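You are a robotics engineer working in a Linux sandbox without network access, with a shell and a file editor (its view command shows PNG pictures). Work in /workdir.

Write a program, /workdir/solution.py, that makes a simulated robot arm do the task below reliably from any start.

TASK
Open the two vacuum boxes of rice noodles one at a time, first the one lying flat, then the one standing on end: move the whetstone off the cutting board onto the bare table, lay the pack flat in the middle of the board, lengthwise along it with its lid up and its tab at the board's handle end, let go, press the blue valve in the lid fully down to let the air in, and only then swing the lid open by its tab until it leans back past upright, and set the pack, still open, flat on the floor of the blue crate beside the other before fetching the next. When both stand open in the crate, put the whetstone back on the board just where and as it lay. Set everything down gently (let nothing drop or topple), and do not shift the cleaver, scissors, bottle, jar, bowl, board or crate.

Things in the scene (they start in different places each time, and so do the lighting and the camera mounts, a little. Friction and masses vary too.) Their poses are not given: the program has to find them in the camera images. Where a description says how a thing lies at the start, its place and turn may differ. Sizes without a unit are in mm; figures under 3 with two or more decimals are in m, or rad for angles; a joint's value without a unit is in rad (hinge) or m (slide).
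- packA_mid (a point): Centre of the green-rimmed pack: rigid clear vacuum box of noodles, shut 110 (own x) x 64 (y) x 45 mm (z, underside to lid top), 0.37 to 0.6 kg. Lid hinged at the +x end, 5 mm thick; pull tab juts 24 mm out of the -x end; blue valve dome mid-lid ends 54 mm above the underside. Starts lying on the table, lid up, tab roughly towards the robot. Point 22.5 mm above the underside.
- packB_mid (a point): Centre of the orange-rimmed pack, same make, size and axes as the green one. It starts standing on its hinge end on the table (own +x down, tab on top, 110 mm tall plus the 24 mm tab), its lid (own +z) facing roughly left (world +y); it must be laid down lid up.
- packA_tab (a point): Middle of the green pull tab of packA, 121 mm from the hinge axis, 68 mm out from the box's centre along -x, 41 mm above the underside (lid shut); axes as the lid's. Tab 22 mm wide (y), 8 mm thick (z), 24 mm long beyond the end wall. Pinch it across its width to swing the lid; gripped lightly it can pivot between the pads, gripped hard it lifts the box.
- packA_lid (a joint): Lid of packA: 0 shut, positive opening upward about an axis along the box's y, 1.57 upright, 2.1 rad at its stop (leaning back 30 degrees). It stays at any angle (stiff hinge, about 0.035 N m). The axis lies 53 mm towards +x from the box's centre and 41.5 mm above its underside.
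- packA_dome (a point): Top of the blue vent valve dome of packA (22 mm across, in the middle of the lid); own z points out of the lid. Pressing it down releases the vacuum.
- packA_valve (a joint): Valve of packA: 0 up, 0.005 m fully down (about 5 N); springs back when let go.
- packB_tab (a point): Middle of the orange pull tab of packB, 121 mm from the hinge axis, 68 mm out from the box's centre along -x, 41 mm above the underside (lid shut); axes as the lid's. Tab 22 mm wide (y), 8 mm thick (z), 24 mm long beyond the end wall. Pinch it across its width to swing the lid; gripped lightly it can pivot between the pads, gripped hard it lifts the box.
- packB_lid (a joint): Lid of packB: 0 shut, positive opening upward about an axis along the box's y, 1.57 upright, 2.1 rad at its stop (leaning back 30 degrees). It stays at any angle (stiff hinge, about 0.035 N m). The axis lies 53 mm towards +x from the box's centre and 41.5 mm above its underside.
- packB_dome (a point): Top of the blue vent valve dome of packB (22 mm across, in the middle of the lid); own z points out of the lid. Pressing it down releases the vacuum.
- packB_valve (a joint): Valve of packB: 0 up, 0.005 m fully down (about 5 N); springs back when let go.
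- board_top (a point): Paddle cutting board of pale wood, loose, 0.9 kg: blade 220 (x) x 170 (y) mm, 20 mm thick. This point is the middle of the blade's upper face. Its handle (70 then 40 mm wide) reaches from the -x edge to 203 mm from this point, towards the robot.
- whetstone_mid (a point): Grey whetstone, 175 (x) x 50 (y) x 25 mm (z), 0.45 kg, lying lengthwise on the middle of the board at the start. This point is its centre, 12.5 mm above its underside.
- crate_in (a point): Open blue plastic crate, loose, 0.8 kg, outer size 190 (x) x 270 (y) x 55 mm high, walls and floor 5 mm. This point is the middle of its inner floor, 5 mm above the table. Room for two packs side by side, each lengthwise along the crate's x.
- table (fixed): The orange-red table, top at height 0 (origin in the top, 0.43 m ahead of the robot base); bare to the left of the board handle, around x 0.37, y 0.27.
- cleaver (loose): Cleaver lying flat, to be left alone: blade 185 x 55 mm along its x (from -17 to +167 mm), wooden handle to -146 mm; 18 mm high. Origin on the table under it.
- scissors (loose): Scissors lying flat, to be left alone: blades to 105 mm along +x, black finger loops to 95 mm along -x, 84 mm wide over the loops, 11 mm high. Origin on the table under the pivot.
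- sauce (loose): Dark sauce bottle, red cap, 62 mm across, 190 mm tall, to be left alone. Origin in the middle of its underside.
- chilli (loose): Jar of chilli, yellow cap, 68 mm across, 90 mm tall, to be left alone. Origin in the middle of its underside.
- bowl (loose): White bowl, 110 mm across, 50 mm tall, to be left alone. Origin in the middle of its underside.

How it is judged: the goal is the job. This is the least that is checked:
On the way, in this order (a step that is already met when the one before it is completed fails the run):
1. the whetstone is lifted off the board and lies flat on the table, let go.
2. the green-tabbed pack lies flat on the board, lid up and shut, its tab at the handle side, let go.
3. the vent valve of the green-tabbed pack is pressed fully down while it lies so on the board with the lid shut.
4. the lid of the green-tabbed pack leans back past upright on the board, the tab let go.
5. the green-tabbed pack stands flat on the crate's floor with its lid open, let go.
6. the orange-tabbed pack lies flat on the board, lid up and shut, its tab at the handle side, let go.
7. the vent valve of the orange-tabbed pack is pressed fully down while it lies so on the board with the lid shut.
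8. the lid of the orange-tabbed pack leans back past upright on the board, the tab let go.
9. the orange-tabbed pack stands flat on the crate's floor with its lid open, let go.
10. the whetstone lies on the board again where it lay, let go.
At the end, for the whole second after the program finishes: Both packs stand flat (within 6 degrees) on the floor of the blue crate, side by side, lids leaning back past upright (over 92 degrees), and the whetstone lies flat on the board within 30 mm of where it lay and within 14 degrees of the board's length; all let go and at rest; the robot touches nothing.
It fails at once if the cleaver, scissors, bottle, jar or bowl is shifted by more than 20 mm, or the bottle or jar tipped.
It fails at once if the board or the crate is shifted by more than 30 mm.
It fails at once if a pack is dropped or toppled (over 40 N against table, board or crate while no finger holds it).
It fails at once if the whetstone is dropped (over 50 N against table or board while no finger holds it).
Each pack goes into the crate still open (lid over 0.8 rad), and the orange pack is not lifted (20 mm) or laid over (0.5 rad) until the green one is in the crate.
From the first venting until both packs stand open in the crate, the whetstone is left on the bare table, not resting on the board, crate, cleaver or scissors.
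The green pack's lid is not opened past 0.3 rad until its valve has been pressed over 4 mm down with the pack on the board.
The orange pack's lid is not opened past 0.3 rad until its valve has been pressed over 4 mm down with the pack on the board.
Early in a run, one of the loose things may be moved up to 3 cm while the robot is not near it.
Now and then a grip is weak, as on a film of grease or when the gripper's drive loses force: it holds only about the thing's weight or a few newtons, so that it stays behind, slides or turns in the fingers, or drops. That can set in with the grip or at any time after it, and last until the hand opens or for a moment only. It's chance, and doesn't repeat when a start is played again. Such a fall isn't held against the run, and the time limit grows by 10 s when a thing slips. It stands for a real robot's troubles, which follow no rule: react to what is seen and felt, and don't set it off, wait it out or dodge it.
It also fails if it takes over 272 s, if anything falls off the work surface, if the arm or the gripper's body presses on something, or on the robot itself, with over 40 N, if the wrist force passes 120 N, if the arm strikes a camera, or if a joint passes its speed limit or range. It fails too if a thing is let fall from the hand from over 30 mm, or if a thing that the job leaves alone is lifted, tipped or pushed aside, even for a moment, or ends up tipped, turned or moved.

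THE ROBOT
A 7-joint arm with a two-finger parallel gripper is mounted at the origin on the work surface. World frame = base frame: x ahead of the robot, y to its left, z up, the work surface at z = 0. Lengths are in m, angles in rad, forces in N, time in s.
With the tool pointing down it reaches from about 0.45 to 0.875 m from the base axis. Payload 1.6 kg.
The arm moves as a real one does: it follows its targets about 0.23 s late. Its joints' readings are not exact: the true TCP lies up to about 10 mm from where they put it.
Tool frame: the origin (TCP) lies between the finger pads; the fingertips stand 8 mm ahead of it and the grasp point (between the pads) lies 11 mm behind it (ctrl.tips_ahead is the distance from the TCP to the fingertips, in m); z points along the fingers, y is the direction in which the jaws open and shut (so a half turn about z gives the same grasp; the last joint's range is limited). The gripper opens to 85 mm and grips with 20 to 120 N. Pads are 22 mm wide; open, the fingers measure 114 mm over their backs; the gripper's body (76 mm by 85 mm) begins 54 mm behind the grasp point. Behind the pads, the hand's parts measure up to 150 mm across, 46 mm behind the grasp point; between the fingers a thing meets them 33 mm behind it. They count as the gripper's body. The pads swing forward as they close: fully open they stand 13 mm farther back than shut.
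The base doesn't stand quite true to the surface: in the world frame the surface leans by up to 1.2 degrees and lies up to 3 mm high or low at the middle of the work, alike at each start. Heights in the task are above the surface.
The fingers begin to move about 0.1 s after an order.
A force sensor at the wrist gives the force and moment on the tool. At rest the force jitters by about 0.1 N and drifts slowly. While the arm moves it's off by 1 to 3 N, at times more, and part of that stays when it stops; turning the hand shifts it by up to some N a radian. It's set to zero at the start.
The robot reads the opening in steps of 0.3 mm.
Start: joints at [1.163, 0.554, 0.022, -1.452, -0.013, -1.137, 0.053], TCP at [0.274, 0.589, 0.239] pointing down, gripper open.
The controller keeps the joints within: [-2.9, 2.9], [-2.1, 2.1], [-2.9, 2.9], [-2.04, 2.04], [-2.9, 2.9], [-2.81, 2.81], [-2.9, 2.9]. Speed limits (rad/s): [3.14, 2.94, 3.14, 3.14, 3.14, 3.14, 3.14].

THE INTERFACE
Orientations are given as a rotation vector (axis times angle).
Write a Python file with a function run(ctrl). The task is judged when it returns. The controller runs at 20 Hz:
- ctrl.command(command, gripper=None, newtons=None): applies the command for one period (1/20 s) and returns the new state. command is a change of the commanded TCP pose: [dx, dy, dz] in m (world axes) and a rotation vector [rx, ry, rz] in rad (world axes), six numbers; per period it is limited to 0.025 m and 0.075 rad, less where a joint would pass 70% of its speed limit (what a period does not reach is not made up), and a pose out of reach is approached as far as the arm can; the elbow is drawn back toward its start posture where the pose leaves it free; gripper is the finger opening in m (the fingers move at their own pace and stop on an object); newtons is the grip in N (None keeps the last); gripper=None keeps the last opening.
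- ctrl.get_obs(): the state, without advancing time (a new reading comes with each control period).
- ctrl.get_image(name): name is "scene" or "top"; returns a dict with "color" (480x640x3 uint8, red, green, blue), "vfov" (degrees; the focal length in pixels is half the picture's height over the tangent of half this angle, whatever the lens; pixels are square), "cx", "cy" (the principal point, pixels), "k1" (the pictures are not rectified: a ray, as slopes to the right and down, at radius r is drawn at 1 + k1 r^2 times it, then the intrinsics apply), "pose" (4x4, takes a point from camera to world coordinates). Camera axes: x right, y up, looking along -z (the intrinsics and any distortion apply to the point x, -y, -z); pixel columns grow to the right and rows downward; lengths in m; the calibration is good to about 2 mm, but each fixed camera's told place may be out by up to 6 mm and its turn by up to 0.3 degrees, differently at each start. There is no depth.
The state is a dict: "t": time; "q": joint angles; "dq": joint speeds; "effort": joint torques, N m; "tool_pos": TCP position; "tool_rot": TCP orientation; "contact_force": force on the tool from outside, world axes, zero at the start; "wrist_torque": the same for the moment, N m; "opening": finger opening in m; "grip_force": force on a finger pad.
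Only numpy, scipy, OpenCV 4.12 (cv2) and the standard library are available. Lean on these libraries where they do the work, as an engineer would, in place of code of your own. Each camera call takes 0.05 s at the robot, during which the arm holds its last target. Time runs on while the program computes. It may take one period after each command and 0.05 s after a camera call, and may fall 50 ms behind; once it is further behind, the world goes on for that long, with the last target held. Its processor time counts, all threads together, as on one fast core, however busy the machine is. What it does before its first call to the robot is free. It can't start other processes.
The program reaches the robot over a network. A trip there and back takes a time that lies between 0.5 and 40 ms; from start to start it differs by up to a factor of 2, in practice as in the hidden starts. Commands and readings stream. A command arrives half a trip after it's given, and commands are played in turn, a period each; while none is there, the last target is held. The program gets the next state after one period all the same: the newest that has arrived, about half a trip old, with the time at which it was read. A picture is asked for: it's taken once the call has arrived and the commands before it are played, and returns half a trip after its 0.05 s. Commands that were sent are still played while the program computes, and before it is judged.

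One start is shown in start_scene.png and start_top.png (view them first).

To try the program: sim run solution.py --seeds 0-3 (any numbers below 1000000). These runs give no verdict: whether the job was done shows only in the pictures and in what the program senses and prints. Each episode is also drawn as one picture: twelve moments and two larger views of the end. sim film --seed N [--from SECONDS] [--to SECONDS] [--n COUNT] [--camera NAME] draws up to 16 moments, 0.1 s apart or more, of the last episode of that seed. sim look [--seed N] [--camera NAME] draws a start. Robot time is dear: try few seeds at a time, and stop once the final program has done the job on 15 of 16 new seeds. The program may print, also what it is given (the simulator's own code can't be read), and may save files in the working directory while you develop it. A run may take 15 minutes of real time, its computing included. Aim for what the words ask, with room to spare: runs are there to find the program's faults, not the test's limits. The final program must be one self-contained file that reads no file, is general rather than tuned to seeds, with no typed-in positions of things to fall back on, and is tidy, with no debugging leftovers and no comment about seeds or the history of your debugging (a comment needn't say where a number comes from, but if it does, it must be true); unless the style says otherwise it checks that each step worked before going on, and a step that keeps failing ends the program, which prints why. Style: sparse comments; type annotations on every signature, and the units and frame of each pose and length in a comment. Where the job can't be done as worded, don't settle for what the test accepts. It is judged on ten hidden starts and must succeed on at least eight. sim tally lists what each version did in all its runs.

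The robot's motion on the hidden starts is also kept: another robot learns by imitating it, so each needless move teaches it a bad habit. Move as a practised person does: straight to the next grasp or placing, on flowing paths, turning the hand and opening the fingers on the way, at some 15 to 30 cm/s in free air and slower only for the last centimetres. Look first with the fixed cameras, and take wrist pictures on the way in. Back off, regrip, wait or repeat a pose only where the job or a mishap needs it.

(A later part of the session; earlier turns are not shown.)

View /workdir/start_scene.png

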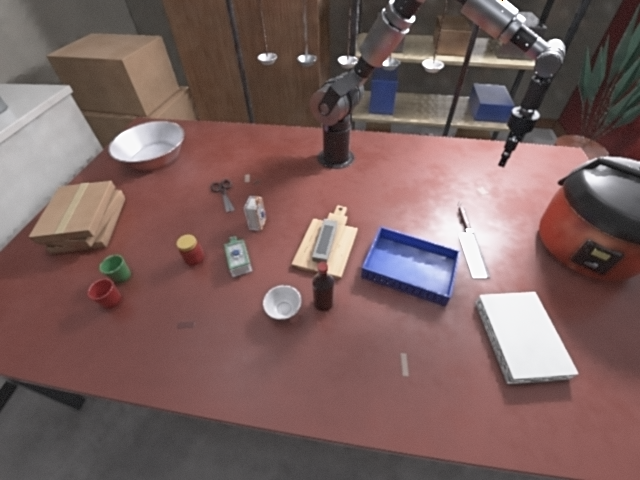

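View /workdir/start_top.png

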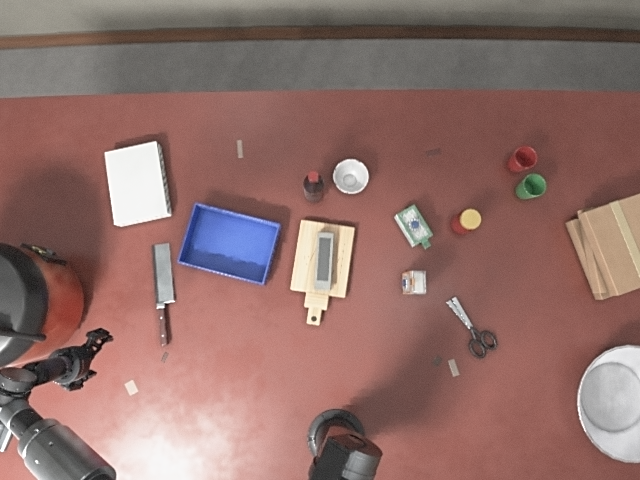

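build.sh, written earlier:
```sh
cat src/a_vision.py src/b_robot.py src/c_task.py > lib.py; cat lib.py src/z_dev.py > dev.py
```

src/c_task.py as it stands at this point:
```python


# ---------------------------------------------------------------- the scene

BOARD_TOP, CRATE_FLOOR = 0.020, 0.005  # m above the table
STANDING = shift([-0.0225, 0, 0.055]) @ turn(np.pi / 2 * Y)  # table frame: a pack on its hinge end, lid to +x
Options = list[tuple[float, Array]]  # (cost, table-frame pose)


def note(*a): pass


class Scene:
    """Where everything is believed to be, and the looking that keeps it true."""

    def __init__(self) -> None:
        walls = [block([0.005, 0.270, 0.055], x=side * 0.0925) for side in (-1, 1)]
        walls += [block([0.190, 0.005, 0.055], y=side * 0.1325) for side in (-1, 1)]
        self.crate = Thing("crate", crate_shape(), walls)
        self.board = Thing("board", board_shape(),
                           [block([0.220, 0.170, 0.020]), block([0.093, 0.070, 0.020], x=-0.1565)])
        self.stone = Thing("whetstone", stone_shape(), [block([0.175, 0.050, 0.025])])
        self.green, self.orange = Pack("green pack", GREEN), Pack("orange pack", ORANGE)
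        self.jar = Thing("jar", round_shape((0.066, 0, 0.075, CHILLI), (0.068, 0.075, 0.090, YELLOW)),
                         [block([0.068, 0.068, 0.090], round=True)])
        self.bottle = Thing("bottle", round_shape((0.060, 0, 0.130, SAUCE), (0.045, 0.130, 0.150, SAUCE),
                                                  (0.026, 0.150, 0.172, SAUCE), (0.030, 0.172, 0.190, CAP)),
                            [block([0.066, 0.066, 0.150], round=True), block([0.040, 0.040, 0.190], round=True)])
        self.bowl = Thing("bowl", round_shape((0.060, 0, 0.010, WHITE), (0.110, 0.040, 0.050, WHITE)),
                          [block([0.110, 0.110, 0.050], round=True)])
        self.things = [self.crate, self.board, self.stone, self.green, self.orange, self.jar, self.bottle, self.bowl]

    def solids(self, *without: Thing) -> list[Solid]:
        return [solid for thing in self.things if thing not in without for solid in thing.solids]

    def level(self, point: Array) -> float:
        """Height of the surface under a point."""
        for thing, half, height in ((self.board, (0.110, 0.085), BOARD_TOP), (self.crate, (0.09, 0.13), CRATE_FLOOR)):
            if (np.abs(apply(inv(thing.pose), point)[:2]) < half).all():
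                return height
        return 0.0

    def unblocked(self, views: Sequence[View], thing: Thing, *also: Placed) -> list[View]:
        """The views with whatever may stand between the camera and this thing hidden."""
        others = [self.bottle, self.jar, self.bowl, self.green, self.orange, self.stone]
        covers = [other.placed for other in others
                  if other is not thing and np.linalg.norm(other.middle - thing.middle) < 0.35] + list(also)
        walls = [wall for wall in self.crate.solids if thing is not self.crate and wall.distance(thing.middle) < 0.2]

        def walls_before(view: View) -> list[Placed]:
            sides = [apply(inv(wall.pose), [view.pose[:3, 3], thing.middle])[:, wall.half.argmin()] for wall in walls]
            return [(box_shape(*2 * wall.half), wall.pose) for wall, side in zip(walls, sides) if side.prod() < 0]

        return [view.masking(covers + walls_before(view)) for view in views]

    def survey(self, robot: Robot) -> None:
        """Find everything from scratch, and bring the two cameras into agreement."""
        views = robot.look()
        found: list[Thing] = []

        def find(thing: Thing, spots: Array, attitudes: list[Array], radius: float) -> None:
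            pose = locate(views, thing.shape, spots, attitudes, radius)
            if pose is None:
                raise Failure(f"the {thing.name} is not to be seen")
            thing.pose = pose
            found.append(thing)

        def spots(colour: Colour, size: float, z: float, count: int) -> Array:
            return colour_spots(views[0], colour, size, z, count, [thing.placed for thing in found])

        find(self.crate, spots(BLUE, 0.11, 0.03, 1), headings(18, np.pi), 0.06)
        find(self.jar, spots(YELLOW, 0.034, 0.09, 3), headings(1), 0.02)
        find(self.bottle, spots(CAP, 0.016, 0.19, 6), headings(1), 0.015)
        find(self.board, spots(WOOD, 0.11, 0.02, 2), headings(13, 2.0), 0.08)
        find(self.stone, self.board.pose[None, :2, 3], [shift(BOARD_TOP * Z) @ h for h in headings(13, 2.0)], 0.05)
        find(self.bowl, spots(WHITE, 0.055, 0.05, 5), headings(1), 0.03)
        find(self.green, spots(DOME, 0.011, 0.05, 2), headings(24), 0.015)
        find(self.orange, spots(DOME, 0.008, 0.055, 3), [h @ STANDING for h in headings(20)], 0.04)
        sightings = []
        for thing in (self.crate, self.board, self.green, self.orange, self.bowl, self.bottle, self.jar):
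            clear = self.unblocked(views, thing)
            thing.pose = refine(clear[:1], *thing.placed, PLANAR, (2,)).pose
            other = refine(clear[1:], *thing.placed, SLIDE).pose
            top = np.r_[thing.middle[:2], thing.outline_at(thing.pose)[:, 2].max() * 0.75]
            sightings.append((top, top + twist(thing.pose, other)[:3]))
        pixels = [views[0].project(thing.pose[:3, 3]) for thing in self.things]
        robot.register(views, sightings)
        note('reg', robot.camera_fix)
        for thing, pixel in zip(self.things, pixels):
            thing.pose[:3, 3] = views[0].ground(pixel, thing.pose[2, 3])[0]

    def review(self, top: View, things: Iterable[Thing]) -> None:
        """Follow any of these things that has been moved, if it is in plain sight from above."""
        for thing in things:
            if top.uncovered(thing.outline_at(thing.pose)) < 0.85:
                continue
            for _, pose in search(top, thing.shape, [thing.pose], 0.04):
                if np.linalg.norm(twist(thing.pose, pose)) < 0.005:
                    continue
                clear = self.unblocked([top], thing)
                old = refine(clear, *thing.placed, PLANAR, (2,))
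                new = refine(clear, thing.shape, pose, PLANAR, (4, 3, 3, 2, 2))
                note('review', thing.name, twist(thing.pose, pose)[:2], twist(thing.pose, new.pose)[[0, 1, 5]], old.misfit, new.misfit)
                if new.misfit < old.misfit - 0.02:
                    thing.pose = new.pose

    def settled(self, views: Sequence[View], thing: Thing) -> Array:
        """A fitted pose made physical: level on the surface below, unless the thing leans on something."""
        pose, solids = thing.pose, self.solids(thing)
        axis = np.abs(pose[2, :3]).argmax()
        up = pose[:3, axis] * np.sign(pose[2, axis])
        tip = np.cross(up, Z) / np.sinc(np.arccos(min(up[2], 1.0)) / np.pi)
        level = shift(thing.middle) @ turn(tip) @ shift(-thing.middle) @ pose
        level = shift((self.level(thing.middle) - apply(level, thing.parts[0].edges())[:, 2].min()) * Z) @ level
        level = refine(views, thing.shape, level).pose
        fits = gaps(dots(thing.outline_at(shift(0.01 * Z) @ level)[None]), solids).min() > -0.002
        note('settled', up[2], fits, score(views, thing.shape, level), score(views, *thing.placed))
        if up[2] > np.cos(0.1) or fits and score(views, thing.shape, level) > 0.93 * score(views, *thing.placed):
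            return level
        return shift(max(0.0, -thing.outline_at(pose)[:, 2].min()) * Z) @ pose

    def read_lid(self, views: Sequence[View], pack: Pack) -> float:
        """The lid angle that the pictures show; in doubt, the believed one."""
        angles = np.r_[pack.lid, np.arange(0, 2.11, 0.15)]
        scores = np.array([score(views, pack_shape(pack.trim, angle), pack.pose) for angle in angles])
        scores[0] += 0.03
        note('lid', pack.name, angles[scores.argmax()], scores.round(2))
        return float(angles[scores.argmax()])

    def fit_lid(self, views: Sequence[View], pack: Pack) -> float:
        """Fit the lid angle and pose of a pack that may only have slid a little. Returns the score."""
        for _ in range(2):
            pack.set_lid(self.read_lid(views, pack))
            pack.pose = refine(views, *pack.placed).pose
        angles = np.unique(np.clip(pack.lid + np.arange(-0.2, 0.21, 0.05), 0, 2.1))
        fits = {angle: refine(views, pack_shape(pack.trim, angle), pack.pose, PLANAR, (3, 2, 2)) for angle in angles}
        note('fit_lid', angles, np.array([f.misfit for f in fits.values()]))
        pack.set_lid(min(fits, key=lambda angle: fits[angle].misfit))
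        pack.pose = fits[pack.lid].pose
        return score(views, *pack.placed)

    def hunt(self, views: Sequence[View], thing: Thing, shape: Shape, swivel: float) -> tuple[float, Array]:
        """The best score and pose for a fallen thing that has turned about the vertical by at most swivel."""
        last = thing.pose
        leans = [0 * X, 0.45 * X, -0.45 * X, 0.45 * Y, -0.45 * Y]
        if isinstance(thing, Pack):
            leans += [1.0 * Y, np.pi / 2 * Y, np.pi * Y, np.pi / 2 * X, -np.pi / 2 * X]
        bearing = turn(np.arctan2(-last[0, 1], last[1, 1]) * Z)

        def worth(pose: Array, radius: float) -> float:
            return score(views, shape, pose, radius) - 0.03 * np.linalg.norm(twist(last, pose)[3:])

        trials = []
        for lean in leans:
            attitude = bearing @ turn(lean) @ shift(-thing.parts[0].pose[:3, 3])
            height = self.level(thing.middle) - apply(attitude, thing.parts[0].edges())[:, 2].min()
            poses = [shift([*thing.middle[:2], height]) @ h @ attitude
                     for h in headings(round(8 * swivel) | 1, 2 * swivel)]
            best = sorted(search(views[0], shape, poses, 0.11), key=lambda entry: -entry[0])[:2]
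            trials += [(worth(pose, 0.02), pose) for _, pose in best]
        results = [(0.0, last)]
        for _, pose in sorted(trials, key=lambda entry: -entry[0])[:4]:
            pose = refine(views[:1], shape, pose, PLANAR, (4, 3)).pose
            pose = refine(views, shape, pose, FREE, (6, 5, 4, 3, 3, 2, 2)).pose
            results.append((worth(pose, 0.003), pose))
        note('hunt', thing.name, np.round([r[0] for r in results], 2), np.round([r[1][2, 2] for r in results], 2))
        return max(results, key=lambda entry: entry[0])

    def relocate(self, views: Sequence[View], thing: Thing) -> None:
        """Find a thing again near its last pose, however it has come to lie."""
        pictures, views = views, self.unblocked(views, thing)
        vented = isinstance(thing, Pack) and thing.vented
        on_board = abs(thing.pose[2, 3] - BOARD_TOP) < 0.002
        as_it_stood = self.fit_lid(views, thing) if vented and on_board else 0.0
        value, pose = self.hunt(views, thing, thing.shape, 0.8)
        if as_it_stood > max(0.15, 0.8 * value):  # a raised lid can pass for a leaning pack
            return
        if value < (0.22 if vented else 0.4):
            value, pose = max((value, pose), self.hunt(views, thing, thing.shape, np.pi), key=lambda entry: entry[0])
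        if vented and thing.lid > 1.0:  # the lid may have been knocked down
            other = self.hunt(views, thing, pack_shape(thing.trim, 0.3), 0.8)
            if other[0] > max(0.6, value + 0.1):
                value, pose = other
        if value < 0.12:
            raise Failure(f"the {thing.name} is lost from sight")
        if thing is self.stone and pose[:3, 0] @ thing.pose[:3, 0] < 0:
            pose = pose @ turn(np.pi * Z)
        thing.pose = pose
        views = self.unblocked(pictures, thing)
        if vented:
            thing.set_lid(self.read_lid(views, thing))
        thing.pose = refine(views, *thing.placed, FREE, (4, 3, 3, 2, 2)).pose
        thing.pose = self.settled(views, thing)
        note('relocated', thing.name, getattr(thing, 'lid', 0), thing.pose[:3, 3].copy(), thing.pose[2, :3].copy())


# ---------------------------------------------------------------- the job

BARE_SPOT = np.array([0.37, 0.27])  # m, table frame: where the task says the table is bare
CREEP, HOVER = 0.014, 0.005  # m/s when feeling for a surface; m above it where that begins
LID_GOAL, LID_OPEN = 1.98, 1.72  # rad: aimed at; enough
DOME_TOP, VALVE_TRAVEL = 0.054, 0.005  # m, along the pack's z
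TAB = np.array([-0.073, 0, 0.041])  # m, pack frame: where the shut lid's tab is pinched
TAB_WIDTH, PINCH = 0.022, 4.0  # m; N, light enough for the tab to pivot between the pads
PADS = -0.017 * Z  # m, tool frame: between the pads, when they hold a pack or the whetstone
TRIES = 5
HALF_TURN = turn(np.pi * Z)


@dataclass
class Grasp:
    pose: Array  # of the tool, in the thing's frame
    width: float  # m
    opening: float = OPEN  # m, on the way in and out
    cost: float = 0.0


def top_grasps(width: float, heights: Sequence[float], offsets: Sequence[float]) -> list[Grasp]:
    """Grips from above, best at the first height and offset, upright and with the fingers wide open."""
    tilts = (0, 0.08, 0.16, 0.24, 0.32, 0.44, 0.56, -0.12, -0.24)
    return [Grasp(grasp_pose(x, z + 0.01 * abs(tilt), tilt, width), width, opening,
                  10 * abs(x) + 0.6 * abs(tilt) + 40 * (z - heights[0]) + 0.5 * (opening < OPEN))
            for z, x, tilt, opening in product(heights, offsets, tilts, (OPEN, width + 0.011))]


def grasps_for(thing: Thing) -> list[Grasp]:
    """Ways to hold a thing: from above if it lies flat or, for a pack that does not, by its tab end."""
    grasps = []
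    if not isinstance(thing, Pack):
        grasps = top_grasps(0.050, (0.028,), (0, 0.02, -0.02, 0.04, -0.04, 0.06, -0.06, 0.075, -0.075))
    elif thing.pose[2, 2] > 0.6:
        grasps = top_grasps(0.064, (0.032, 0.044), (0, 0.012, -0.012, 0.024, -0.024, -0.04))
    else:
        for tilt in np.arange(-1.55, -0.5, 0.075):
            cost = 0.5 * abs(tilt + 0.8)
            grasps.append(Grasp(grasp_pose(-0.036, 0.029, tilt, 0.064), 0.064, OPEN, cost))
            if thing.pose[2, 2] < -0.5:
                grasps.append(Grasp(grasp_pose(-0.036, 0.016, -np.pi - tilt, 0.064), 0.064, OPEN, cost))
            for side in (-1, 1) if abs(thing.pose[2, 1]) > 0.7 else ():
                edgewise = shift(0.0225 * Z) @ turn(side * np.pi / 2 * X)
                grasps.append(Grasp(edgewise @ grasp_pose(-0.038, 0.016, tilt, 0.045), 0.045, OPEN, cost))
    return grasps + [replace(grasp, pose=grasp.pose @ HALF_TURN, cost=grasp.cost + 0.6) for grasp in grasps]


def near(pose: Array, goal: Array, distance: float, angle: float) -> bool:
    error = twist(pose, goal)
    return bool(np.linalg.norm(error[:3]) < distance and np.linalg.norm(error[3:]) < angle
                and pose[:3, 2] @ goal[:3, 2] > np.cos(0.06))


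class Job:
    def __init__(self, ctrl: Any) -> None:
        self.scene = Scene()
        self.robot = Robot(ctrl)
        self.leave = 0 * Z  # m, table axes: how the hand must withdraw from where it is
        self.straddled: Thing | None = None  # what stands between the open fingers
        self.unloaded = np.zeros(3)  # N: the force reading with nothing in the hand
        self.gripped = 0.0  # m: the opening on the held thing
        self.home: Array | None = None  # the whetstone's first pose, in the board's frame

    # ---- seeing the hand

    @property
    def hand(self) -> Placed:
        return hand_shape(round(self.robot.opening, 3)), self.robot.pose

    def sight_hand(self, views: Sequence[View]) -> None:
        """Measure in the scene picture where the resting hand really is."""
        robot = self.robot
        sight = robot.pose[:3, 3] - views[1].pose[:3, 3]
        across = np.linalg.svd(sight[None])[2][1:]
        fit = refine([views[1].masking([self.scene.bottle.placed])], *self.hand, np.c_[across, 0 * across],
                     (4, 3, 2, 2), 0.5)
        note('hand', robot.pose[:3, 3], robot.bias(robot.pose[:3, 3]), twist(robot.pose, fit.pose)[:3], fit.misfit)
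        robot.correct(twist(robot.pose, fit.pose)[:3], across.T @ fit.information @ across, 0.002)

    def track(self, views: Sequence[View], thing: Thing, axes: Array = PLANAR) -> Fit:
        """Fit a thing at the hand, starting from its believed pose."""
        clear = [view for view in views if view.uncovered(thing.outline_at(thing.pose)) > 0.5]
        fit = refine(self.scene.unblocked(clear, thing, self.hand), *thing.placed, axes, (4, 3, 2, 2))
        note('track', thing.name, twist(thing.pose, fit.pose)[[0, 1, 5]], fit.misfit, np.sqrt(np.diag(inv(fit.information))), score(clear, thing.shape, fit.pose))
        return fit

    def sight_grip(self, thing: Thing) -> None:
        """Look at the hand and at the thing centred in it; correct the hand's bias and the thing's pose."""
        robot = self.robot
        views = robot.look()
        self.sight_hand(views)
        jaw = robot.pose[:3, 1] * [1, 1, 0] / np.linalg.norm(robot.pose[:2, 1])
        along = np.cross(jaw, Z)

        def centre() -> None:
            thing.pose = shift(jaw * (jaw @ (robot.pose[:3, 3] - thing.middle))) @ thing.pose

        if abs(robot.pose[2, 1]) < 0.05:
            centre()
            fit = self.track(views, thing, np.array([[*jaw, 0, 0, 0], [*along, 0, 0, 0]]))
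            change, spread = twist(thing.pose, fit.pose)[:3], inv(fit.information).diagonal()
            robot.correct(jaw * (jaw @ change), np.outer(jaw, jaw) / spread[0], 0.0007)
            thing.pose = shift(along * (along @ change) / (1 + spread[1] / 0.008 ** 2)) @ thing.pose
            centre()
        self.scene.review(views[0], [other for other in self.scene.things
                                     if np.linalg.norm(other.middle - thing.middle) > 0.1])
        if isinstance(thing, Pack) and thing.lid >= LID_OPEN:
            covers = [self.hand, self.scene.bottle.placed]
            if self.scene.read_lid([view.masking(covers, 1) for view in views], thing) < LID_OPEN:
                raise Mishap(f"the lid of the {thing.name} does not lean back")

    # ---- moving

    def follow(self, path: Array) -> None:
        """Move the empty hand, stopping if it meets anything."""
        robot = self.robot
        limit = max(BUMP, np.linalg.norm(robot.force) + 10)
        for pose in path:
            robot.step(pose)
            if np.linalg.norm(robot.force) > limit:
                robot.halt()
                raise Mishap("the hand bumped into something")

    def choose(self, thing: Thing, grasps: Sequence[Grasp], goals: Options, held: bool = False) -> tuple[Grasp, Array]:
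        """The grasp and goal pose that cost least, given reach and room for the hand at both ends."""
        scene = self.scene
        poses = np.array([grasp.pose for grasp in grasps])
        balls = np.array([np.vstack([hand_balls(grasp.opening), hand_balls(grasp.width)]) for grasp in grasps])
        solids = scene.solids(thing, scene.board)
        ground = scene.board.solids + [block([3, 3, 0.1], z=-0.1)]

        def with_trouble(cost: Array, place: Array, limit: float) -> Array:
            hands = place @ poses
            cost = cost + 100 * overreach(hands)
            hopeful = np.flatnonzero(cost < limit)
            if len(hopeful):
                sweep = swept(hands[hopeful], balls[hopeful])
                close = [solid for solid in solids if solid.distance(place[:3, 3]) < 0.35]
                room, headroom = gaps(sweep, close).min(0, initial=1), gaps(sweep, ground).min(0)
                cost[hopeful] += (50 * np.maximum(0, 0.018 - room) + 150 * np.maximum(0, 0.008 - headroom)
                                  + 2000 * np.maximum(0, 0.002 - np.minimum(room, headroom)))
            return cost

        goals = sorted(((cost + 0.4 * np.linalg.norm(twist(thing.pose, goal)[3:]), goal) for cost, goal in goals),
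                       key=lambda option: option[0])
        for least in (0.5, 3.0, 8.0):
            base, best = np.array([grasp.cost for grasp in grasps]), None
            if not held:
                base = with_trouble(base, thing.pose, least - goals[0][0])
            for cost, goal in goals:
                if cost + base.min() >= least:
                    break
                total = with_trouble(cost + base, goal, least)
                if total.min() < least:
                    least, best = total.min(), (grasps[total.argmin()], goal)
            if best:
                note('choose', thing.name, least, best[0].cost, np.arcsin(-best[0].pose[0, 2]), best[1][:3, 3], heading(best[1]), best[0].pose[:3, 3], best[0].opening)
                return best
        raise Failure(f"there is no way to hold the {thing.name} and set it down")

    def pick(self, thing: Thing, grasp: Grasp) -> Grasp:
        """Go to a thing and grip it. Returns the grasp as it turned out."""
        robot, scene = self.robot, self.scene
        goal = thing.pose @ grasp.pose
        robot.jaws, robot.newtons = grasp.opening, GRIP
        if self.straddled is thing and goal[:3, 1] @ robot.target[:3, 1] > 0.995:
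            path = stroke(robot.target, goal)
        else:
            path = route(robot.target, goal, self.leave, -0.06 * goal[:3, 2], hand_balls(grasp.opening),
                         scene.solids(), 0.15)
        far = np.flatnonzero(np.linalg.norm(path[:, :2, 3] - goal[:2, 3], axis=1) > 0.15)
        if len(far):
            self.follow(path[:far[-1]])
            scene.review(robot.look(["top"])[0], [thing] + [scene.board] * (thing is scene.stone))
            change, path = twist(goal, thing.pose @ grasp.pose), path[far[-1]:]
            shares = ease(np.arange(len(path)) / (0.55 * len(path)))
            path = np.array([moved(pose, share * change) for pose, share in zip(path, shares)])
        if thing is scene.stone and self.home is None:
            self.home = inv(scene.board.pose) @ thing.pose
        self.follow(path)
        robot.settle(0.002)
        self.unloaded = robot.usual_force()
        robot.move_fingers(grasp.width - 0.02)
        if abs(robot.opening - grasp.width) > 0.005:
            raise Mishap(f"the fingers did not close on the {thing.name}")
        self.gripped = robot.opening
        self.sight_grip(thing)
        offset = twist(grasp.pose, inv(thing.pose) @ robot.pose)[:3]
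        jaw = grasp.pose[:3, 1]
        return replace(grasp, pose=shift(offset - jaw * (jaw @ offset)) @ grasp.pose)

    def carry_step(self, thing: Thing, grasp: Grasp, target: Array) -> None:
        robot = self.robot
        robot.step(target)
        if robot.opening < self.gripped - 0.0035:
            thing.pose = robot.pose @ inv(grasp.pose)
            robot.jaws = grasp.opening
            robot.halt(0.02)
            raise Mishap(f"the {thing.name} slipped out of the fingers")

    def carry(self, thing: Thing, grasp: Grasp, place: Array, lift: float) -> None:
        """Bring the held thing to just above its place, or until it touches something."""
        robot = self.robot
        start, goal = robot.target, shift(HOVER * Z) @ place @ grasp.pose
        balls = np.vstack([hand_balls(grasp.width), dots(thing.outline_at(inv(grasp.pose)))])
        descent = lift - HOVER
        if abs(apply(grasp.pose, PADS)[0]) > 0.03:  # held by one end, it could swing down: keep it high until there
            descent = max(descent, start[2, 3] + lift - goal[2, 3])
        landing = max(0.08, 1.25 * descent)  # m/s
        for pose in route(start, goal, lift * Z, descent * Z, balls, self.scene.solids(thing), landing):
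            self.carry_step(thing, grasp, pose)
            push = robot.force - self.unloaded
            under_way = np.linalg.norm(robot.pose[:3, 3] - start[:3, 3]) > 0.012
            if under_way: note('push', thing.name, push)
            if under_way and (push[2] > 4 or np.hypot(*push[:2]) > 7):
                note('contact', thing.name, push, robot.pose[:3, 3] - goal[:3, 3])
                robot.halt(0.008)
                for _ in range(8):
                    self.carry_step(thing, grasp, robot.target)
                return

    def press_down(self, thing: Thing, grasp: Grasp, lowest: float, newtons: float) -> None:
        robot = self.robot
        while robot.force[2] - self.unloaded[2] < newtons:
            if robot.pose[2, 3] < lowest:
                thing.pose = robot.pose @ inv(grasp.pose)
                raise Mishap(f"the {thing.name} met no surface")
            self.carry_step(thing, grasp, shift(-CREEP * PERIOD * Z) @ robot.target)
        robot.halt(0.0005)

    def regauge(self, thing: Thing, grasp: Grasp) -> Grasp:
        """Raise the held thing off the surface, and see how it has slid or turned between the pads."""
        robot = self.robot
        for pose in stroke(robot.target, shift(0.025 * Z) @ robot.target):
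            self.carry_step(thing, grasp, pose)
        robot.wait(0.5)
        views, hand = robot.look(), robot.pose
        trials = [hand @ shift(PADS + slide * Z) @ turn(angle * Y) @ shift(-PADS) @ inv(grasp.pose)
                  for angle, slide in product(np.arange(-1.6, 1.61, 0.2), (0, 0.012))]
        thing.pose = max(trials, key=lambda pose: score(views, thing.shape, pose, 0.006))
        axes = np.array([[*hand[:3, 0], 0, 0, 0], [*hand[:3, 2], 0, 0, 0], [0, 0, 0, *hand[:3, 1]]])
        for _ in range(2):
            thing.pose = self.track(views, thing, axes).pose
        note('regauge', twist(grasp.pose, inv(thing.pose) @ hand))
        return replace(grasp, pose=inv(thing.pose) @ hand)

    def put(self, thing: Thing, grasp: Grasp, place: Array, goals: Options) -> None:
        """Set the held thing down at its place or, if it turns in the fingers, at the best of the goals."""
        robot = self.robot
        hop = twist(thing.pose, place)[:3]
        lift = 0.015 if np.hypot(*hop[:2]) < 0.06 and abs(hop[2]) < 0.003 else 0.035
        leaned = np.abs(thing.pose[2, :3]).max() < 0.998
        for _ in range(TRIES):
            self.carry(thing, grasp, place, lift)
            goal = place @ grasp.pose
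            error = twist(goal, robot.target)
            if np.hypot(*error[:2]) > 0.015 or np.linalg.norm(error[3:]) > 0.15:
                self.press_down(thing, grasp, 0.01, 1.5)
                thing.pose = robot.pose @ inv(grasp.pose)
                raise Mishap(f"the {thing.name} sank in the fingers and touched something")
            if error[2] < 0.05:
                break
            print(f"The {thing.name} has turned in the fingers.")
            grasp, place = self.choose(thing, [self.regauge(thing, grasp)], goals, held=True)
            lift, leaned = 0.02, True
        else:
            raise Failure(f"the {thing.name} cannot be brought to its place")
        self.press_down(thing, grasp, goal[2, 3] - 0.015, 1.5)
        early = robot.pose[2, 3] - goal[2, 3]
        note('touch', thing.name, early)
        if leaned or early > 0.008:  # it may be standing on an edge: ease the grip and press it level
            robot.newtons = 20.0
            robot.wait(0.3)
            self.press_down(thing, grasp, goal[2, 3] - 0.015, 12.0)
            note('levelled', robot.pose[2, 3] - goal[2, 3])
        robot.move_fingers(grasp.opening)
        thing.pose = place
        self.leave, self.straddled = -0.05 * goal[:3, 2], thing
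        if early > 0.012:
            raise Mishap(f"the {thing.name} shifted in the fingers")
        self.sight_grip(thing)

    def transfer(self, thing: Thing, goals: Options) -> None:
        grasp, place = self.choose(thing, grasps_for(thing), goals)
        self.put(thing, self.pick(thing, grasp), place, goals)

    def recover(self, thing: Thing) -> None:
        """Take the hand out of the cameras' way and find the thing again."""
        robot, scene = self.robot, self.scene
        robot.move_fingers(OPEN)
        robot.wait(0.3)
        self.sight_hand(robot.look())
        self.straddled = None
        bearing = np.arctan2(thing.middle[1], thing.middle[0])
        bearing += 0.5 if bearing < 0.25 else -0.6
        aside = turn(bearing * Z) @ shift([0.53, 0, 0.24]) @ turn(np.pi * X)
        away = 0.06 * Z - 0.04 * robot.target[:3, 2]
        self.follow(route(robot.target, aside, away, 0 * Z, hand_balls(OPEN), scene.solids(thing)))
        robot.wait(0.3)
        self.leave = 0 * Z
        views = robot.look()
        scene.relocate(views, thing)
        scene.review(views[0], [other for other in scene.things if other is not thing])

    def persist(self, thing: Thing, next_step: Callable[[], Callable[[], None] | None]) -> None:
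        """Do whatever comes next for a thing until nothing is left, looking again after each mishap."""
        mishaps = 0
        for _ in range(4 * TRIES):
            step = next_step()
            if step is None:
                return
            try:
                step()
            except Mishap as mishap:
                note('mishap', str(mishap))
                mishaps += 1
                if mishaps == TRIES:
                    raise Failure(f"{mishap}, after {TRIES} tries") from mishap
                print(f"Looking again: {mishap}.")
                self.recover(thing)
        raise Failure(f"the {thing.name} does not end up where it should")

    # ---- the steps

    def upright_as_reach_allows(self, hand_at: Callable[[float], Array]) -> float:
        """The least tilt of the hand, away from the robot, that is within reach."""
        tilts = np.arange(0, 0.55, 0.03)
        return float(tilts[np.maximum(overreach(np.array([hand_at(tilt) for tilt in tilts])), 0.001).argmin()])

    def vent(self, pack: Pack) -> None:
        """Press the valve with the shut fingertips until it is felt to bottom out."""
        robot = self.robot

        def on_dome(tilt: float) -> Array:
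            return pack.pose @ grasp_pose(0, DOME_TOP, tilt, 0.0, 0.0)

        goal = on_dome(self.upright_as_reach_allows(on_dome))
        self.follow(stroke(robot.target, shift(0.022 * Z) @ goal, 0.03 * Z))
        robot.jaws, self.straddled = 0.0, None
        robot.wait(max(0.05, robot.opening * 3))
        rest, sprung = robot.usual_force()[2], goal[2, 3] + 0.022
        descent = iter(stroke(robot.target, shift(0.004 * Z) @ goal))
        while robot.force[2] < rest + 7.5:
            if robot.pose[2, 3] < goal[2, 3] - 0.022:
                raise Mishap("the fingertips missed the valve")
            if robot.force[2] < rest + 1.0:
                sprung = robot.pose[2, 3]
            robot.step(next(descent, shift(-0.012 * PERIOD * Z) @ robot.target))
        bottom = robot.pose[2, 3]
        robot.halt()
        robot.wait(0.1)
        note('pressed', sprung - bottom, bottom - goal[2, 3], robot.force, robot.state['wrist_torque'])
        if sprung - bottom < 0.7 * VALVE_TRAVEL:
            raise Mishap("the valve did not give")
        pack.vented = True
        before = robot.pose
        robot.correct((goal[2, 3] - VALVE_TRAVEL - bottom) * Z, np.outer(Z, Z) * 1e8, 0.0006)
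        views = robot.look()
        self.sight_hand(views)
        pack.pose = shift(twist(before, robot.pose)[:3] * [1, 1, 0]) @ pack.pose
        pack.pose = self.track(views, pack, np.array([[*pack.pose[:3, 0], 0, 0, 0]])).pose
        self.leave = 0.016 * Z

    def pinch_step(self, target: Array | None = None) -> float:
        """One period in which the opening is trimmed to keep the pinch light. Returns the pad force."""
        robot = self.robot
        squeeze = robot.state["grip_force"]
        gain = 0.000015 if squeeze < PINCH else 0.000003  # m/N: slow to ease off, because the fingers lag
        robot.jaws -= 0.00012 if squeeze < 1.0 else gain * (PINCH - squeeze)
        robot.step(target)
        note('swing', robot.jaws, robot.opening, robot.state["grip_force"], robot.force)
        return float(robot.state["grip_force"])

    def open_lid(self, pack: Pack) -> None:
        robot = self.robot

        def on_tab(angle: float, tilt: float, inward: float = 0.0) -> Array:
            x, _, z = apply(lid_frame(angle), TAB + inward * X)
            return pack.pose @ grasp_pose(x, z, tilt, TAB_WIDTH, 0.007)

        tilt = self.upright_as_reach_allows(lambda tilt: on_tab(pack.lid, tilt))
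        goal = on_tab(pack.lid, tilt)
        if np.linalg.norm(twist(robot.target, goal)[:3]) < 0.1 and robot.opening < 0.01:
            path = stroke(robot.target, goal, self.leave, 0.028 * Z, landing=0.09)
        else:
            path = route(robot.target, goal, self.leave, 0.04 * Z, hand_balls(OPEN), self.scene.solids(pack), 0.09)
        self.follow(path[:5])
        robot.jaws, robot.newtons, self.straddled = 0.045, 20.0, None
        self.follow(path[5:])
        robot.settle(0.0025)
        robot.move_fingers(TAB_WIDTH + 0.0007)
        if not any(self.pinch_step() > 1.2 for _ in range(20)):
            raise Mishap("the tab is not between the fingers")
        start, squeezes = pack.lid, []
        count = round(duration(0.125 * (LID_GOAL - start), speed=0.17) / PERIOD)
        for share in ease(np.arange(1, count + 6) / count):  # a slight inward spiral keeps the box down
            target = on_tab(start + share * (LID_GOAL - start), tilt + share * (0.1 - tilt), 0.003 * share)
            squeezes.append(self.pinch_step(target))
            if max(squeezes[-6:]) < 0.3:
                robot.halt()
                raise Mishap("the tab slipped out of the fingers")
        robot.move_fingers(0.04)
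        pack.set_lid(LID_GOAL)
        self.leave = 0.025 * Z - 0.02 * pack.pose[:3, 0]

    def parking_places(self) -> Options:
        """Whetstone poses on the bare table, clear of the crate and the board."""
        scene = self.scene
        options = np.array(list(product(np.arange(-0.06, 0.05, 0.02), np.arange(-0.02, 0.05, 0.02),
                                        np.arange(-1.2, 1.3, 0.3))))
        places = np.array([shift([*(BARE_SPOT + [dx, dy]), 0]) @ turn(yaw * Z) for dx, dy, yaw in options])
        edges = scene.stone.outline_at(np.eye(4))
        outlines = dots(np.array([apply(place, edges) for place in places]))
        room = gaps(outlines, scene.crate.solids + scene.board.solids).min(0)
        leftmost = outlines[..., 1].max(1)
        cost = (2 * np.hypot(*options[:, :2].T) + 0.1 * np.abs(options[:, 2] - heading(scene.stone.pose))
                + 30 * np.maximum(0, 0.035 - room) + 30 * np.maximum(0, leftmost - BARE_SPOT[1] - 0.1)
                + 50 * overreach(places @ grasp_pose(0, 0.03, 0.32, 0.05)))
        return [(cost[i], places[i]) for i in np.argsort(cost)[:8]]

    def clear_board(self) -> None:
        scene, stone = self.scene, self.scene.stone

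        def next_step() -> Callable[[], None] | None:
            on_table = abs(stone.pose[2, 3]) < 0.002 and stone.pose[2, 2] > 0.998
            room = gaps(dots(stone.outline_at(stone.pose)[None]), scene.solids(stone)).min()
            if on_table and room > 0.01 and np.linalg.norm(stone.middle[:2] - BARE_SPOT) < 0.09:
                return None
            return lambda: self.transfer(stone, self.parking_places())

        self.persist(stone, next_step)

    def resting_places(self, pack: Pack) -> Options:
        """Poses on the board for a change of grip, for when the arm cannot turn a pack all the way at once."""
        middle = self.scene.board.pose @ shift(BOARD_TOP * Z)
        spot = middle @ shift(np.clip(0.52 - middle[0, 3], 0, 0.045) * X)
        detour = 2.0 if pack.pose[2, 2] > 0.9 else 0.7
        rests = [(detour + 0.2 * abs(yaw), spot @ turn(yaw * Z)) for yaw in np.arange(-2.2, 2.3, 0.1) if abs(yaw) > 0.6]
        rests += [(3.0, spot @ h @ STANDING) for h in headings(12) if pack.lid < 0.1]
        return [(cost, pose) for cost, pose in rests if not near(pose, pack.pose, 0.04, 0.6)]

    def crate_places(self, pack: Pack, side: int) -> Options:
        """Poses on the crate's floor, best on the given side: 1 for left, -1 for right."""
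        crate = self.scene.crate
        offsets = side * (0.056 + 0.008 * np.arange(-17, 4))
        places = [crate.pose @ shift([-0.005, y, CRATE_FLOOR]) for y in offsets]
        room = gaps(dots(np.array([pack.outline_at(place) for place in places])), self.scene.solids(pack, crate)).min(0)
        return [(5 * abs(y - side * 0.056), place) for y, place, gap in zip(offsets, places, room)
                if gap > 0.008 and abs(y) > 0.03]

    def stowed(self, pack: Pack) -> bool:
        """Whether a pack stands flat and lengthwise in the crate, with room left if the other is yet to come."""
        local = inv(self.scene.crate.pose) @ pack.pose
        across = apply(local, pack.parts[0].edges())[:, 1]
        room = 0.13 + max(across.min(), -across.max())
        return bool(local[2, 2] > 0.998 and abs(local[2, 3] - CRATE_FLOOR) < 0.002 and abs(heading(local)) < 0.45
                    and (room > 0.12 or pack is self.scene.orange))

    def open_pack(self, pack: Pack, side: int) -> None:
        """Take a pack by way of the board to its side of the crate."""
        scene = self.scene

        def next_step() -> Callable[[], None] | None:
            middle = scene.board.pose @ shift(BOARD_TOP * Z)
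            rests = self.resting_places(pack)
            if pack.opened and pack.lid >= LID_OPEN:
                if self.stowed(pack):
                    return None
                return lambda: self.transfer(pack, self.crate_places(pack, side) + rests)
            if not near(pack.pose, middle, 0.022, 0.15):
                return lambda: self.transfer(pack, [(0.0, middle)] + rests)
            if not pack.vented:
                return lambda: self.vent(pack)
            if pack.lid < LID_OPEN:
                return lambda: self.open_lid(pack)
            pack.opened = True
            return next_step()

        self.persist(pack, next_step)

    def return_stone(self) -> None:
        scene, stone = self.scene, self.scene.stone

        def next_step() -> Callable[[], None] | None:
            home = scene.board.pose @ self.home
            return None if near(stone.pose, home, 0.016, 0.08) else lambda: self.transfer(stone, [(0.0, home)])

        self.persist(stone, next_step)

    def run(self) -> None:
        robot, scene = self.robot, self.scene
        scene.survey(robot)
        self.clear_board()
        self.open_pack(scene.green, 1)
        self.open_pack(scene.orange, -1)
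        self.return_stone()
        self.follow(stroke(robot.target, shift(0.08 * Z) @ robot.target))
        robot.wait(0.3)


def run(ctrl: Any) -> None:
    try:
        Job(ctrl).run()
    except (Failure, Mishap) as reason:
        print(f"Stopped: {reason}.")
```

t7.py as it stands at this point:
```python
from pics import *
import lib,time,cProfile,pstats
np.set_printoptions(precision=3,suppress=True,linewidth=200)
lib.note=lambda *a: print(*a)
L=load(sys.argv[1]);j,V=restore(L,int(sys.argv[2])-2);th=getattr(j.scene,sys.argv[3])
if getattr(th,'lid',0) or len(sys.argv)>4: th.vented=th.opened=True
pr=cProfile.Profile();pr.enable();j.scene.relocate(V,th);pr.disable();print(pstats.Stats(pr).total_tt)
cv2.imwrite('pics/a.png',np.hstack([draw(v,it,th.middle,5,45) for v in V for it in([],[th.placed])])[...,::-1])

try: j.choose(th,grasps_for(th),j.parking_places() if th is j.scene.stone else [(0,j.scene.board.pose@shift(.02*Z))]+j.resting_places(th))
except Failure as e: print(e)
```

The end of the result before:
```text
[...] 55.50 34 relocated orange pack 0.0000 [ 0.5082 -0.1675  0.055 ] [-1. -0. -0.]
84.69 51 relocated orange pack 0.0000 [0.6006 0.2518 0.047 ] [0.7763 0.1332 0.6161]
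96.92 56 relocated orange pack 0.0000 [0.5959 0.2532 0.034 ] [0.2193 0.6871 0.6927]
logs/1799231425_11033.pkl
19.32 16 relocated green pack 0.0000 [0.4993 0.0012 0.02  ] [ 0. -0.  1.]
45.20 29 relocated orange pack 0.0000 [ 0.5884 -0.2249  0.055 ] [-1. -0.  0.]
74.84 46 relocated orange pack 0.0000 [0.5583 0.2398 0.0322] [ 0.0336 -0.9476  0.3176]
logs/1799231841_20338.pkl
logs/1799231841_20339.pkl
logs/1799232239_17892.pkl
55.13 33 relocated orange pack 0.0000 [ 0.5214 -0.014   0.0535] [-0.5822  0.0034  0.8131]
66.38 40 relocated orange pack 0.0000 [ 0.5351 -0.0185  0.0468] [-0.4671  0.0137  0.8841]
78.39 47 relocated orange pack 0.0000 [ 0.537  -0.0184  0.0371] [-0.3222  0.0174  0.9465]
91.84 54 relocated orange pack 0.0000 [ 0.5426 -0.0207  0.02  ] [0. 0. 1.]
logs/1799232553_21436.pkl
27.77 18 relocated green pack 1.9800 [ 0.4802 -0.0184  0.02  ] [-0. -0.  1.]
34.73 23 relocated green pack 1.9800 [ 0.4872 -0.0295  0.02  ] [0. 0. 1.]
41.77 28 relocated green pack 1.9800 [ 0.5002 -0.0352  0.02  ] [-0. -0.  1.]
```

```bash
cd /workdir && python3 - <<'EOF'
f='src/c_task.py';s=open(f).read()
a=s[s.index("        if vented and thing.lid > 1.0:"):s.index("        if value < 0.12:")]
s=s.replace(a,"")
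k="        if as_it_stood > max("
s=s.replace(k,a+k)
open(f,'w').write(s)
EOF
sh build.sh; export OMP_NUM_THREADS=1; k=0
for c in "1799232553_21436 23 green" "1799231094_29731 29 green" "1799231104_29730 34 green" "1799231252_4838 34 green" "1799231425_11032 51 orange"; do set -- $c; echo "== $c"; python3 t7.py logs/$1.pkl $2 $3 | grep -v '^lid' | cut -c1-160; k=$((k+1)); cp pics/a.png pics/r$k.png; done; python3 -c "
import cv2,numpy as np
cv2.imwrite('pics/a.png',cv2.resize(np.vstack([cv2.imread(f'pics/r{k}.png') for k in range(1,6)]),None,fx=.6,fy=.6,interpolation=cv2.INTER_AREA))"
```

View /workdir/pics/a.png

```text
== 1799232553_21436 23 green
fit_lid [1.78 1.83 1.88 1.93 1.98 2.03 2.08 2.1 ] [0.317 0.316 0.317 0.309 0.302 0.297 0.301 0.305]
hunt green pack [0.   0.49 0.36 0.43 0.43] [ 1.    1.   -0.99  0.99  0.95]
hunt green pack [0.   0.91 0.9  0.68 0.89] [1.   1.   1.   0.81 1.  ]
settled 0.999855127251222 True 0.9231791496276855 0.9233222603797913
relocated green pack 0.15 [ 0.552 -0.024  0.02 ] [-0.  0.  1.]
2.444152297999996
choose green pack 0.03408833082940541 0.0 -0.0 [ 0.534 -0.019  0.02 ] -0.3298952732459677 [ 0.    -0.     0.015] 0.085
== 1799231094_29731 29 green
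hunt green pack [0.   0.53 0.54 0.53 0.37] [1.   1.   1.   1.   0.93]
hunt green pack [0.   0.25 0.17 0.3  0.4 ] [ 1.    0.58  0.25 -0.02  0.72]
settled 0.9987000616239674 True 0.527349516749382 0.5418337136507034
relocated green pack 1.98 [0.626 0.353 0.005] [-0.  0.  1.]
2.069294309999998
choose green pack 1.582429386987735 0.8159999999999998 0.16 [0.472 0.029 0.02 ] -0.023980249758440052 [-0.027 -0.     0.029] 0.085
== 1799231104_29730 34 green
hunt green pack [0.   0.44 0.44 0.43 0.14] [1.   1.   1.   1.   0.89]
hunt green pack [0.   0.41 0.29 0.4  0.29] [1.   0.65 0.92 0.63 0.92]
settled 0.9994862306538773 True 0.44495099782943726 0.4495444744825363
relocated green pack 1.98 [0.581 0.323 0.005] [-0.  0.  1.]
2.130923244000001
choose green pack 0.23188254393226476 0.048 0.08 [ 0.477 -0.012  0.02 ] -0.24636060794889378 [-0.001 -0.     0.016] 0.085
== 1799231252_4838 34 green
hunt green pack [0.   0.39 0.38 0.39 0.27] [ 1.    1.    1.    1.   -0.05]
hunt green pack [0.   0.39 0.4  0.25 0.32] [1.   0.49 0.47 0.45 0.15]
settled 0.9994903028827894 True 0.4041129946708679 0.4011462777853012
relocated green pack 1.98 [0.584 0.237 0.005] [-0.  0.  1.]
2.1451482149999976
choose green pack 0.13201464191061713 0.0 -0.0 [0.528 0.013 0.02 ] -0.2317619209268042 [ 0.    -0.     0.015] 0.085
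== 1799231425_11032 51 orange
hunt orange pack [0.   0.3  0.3  0.25 0.25] [ 1.  1.  1. -1. -1.]
hunt orange pack [0.   0.38 0.43 0.23 0.27] [1.   0.69 0.51 0.86 0.85]
settled 0.99741359827401 True 0.278883196413517 0.3325999230146408
relocated orange pack 1.98 [0.587 0.25  0.005] [0. 0. 1.]
2.1147555429999976
choose orange pack 0.6309321693845255 0.24 -0.0 [0.495 0.005 0.02 ] 0.058452356152378857 [ 0.024 -0.     0.015] 0.085
```

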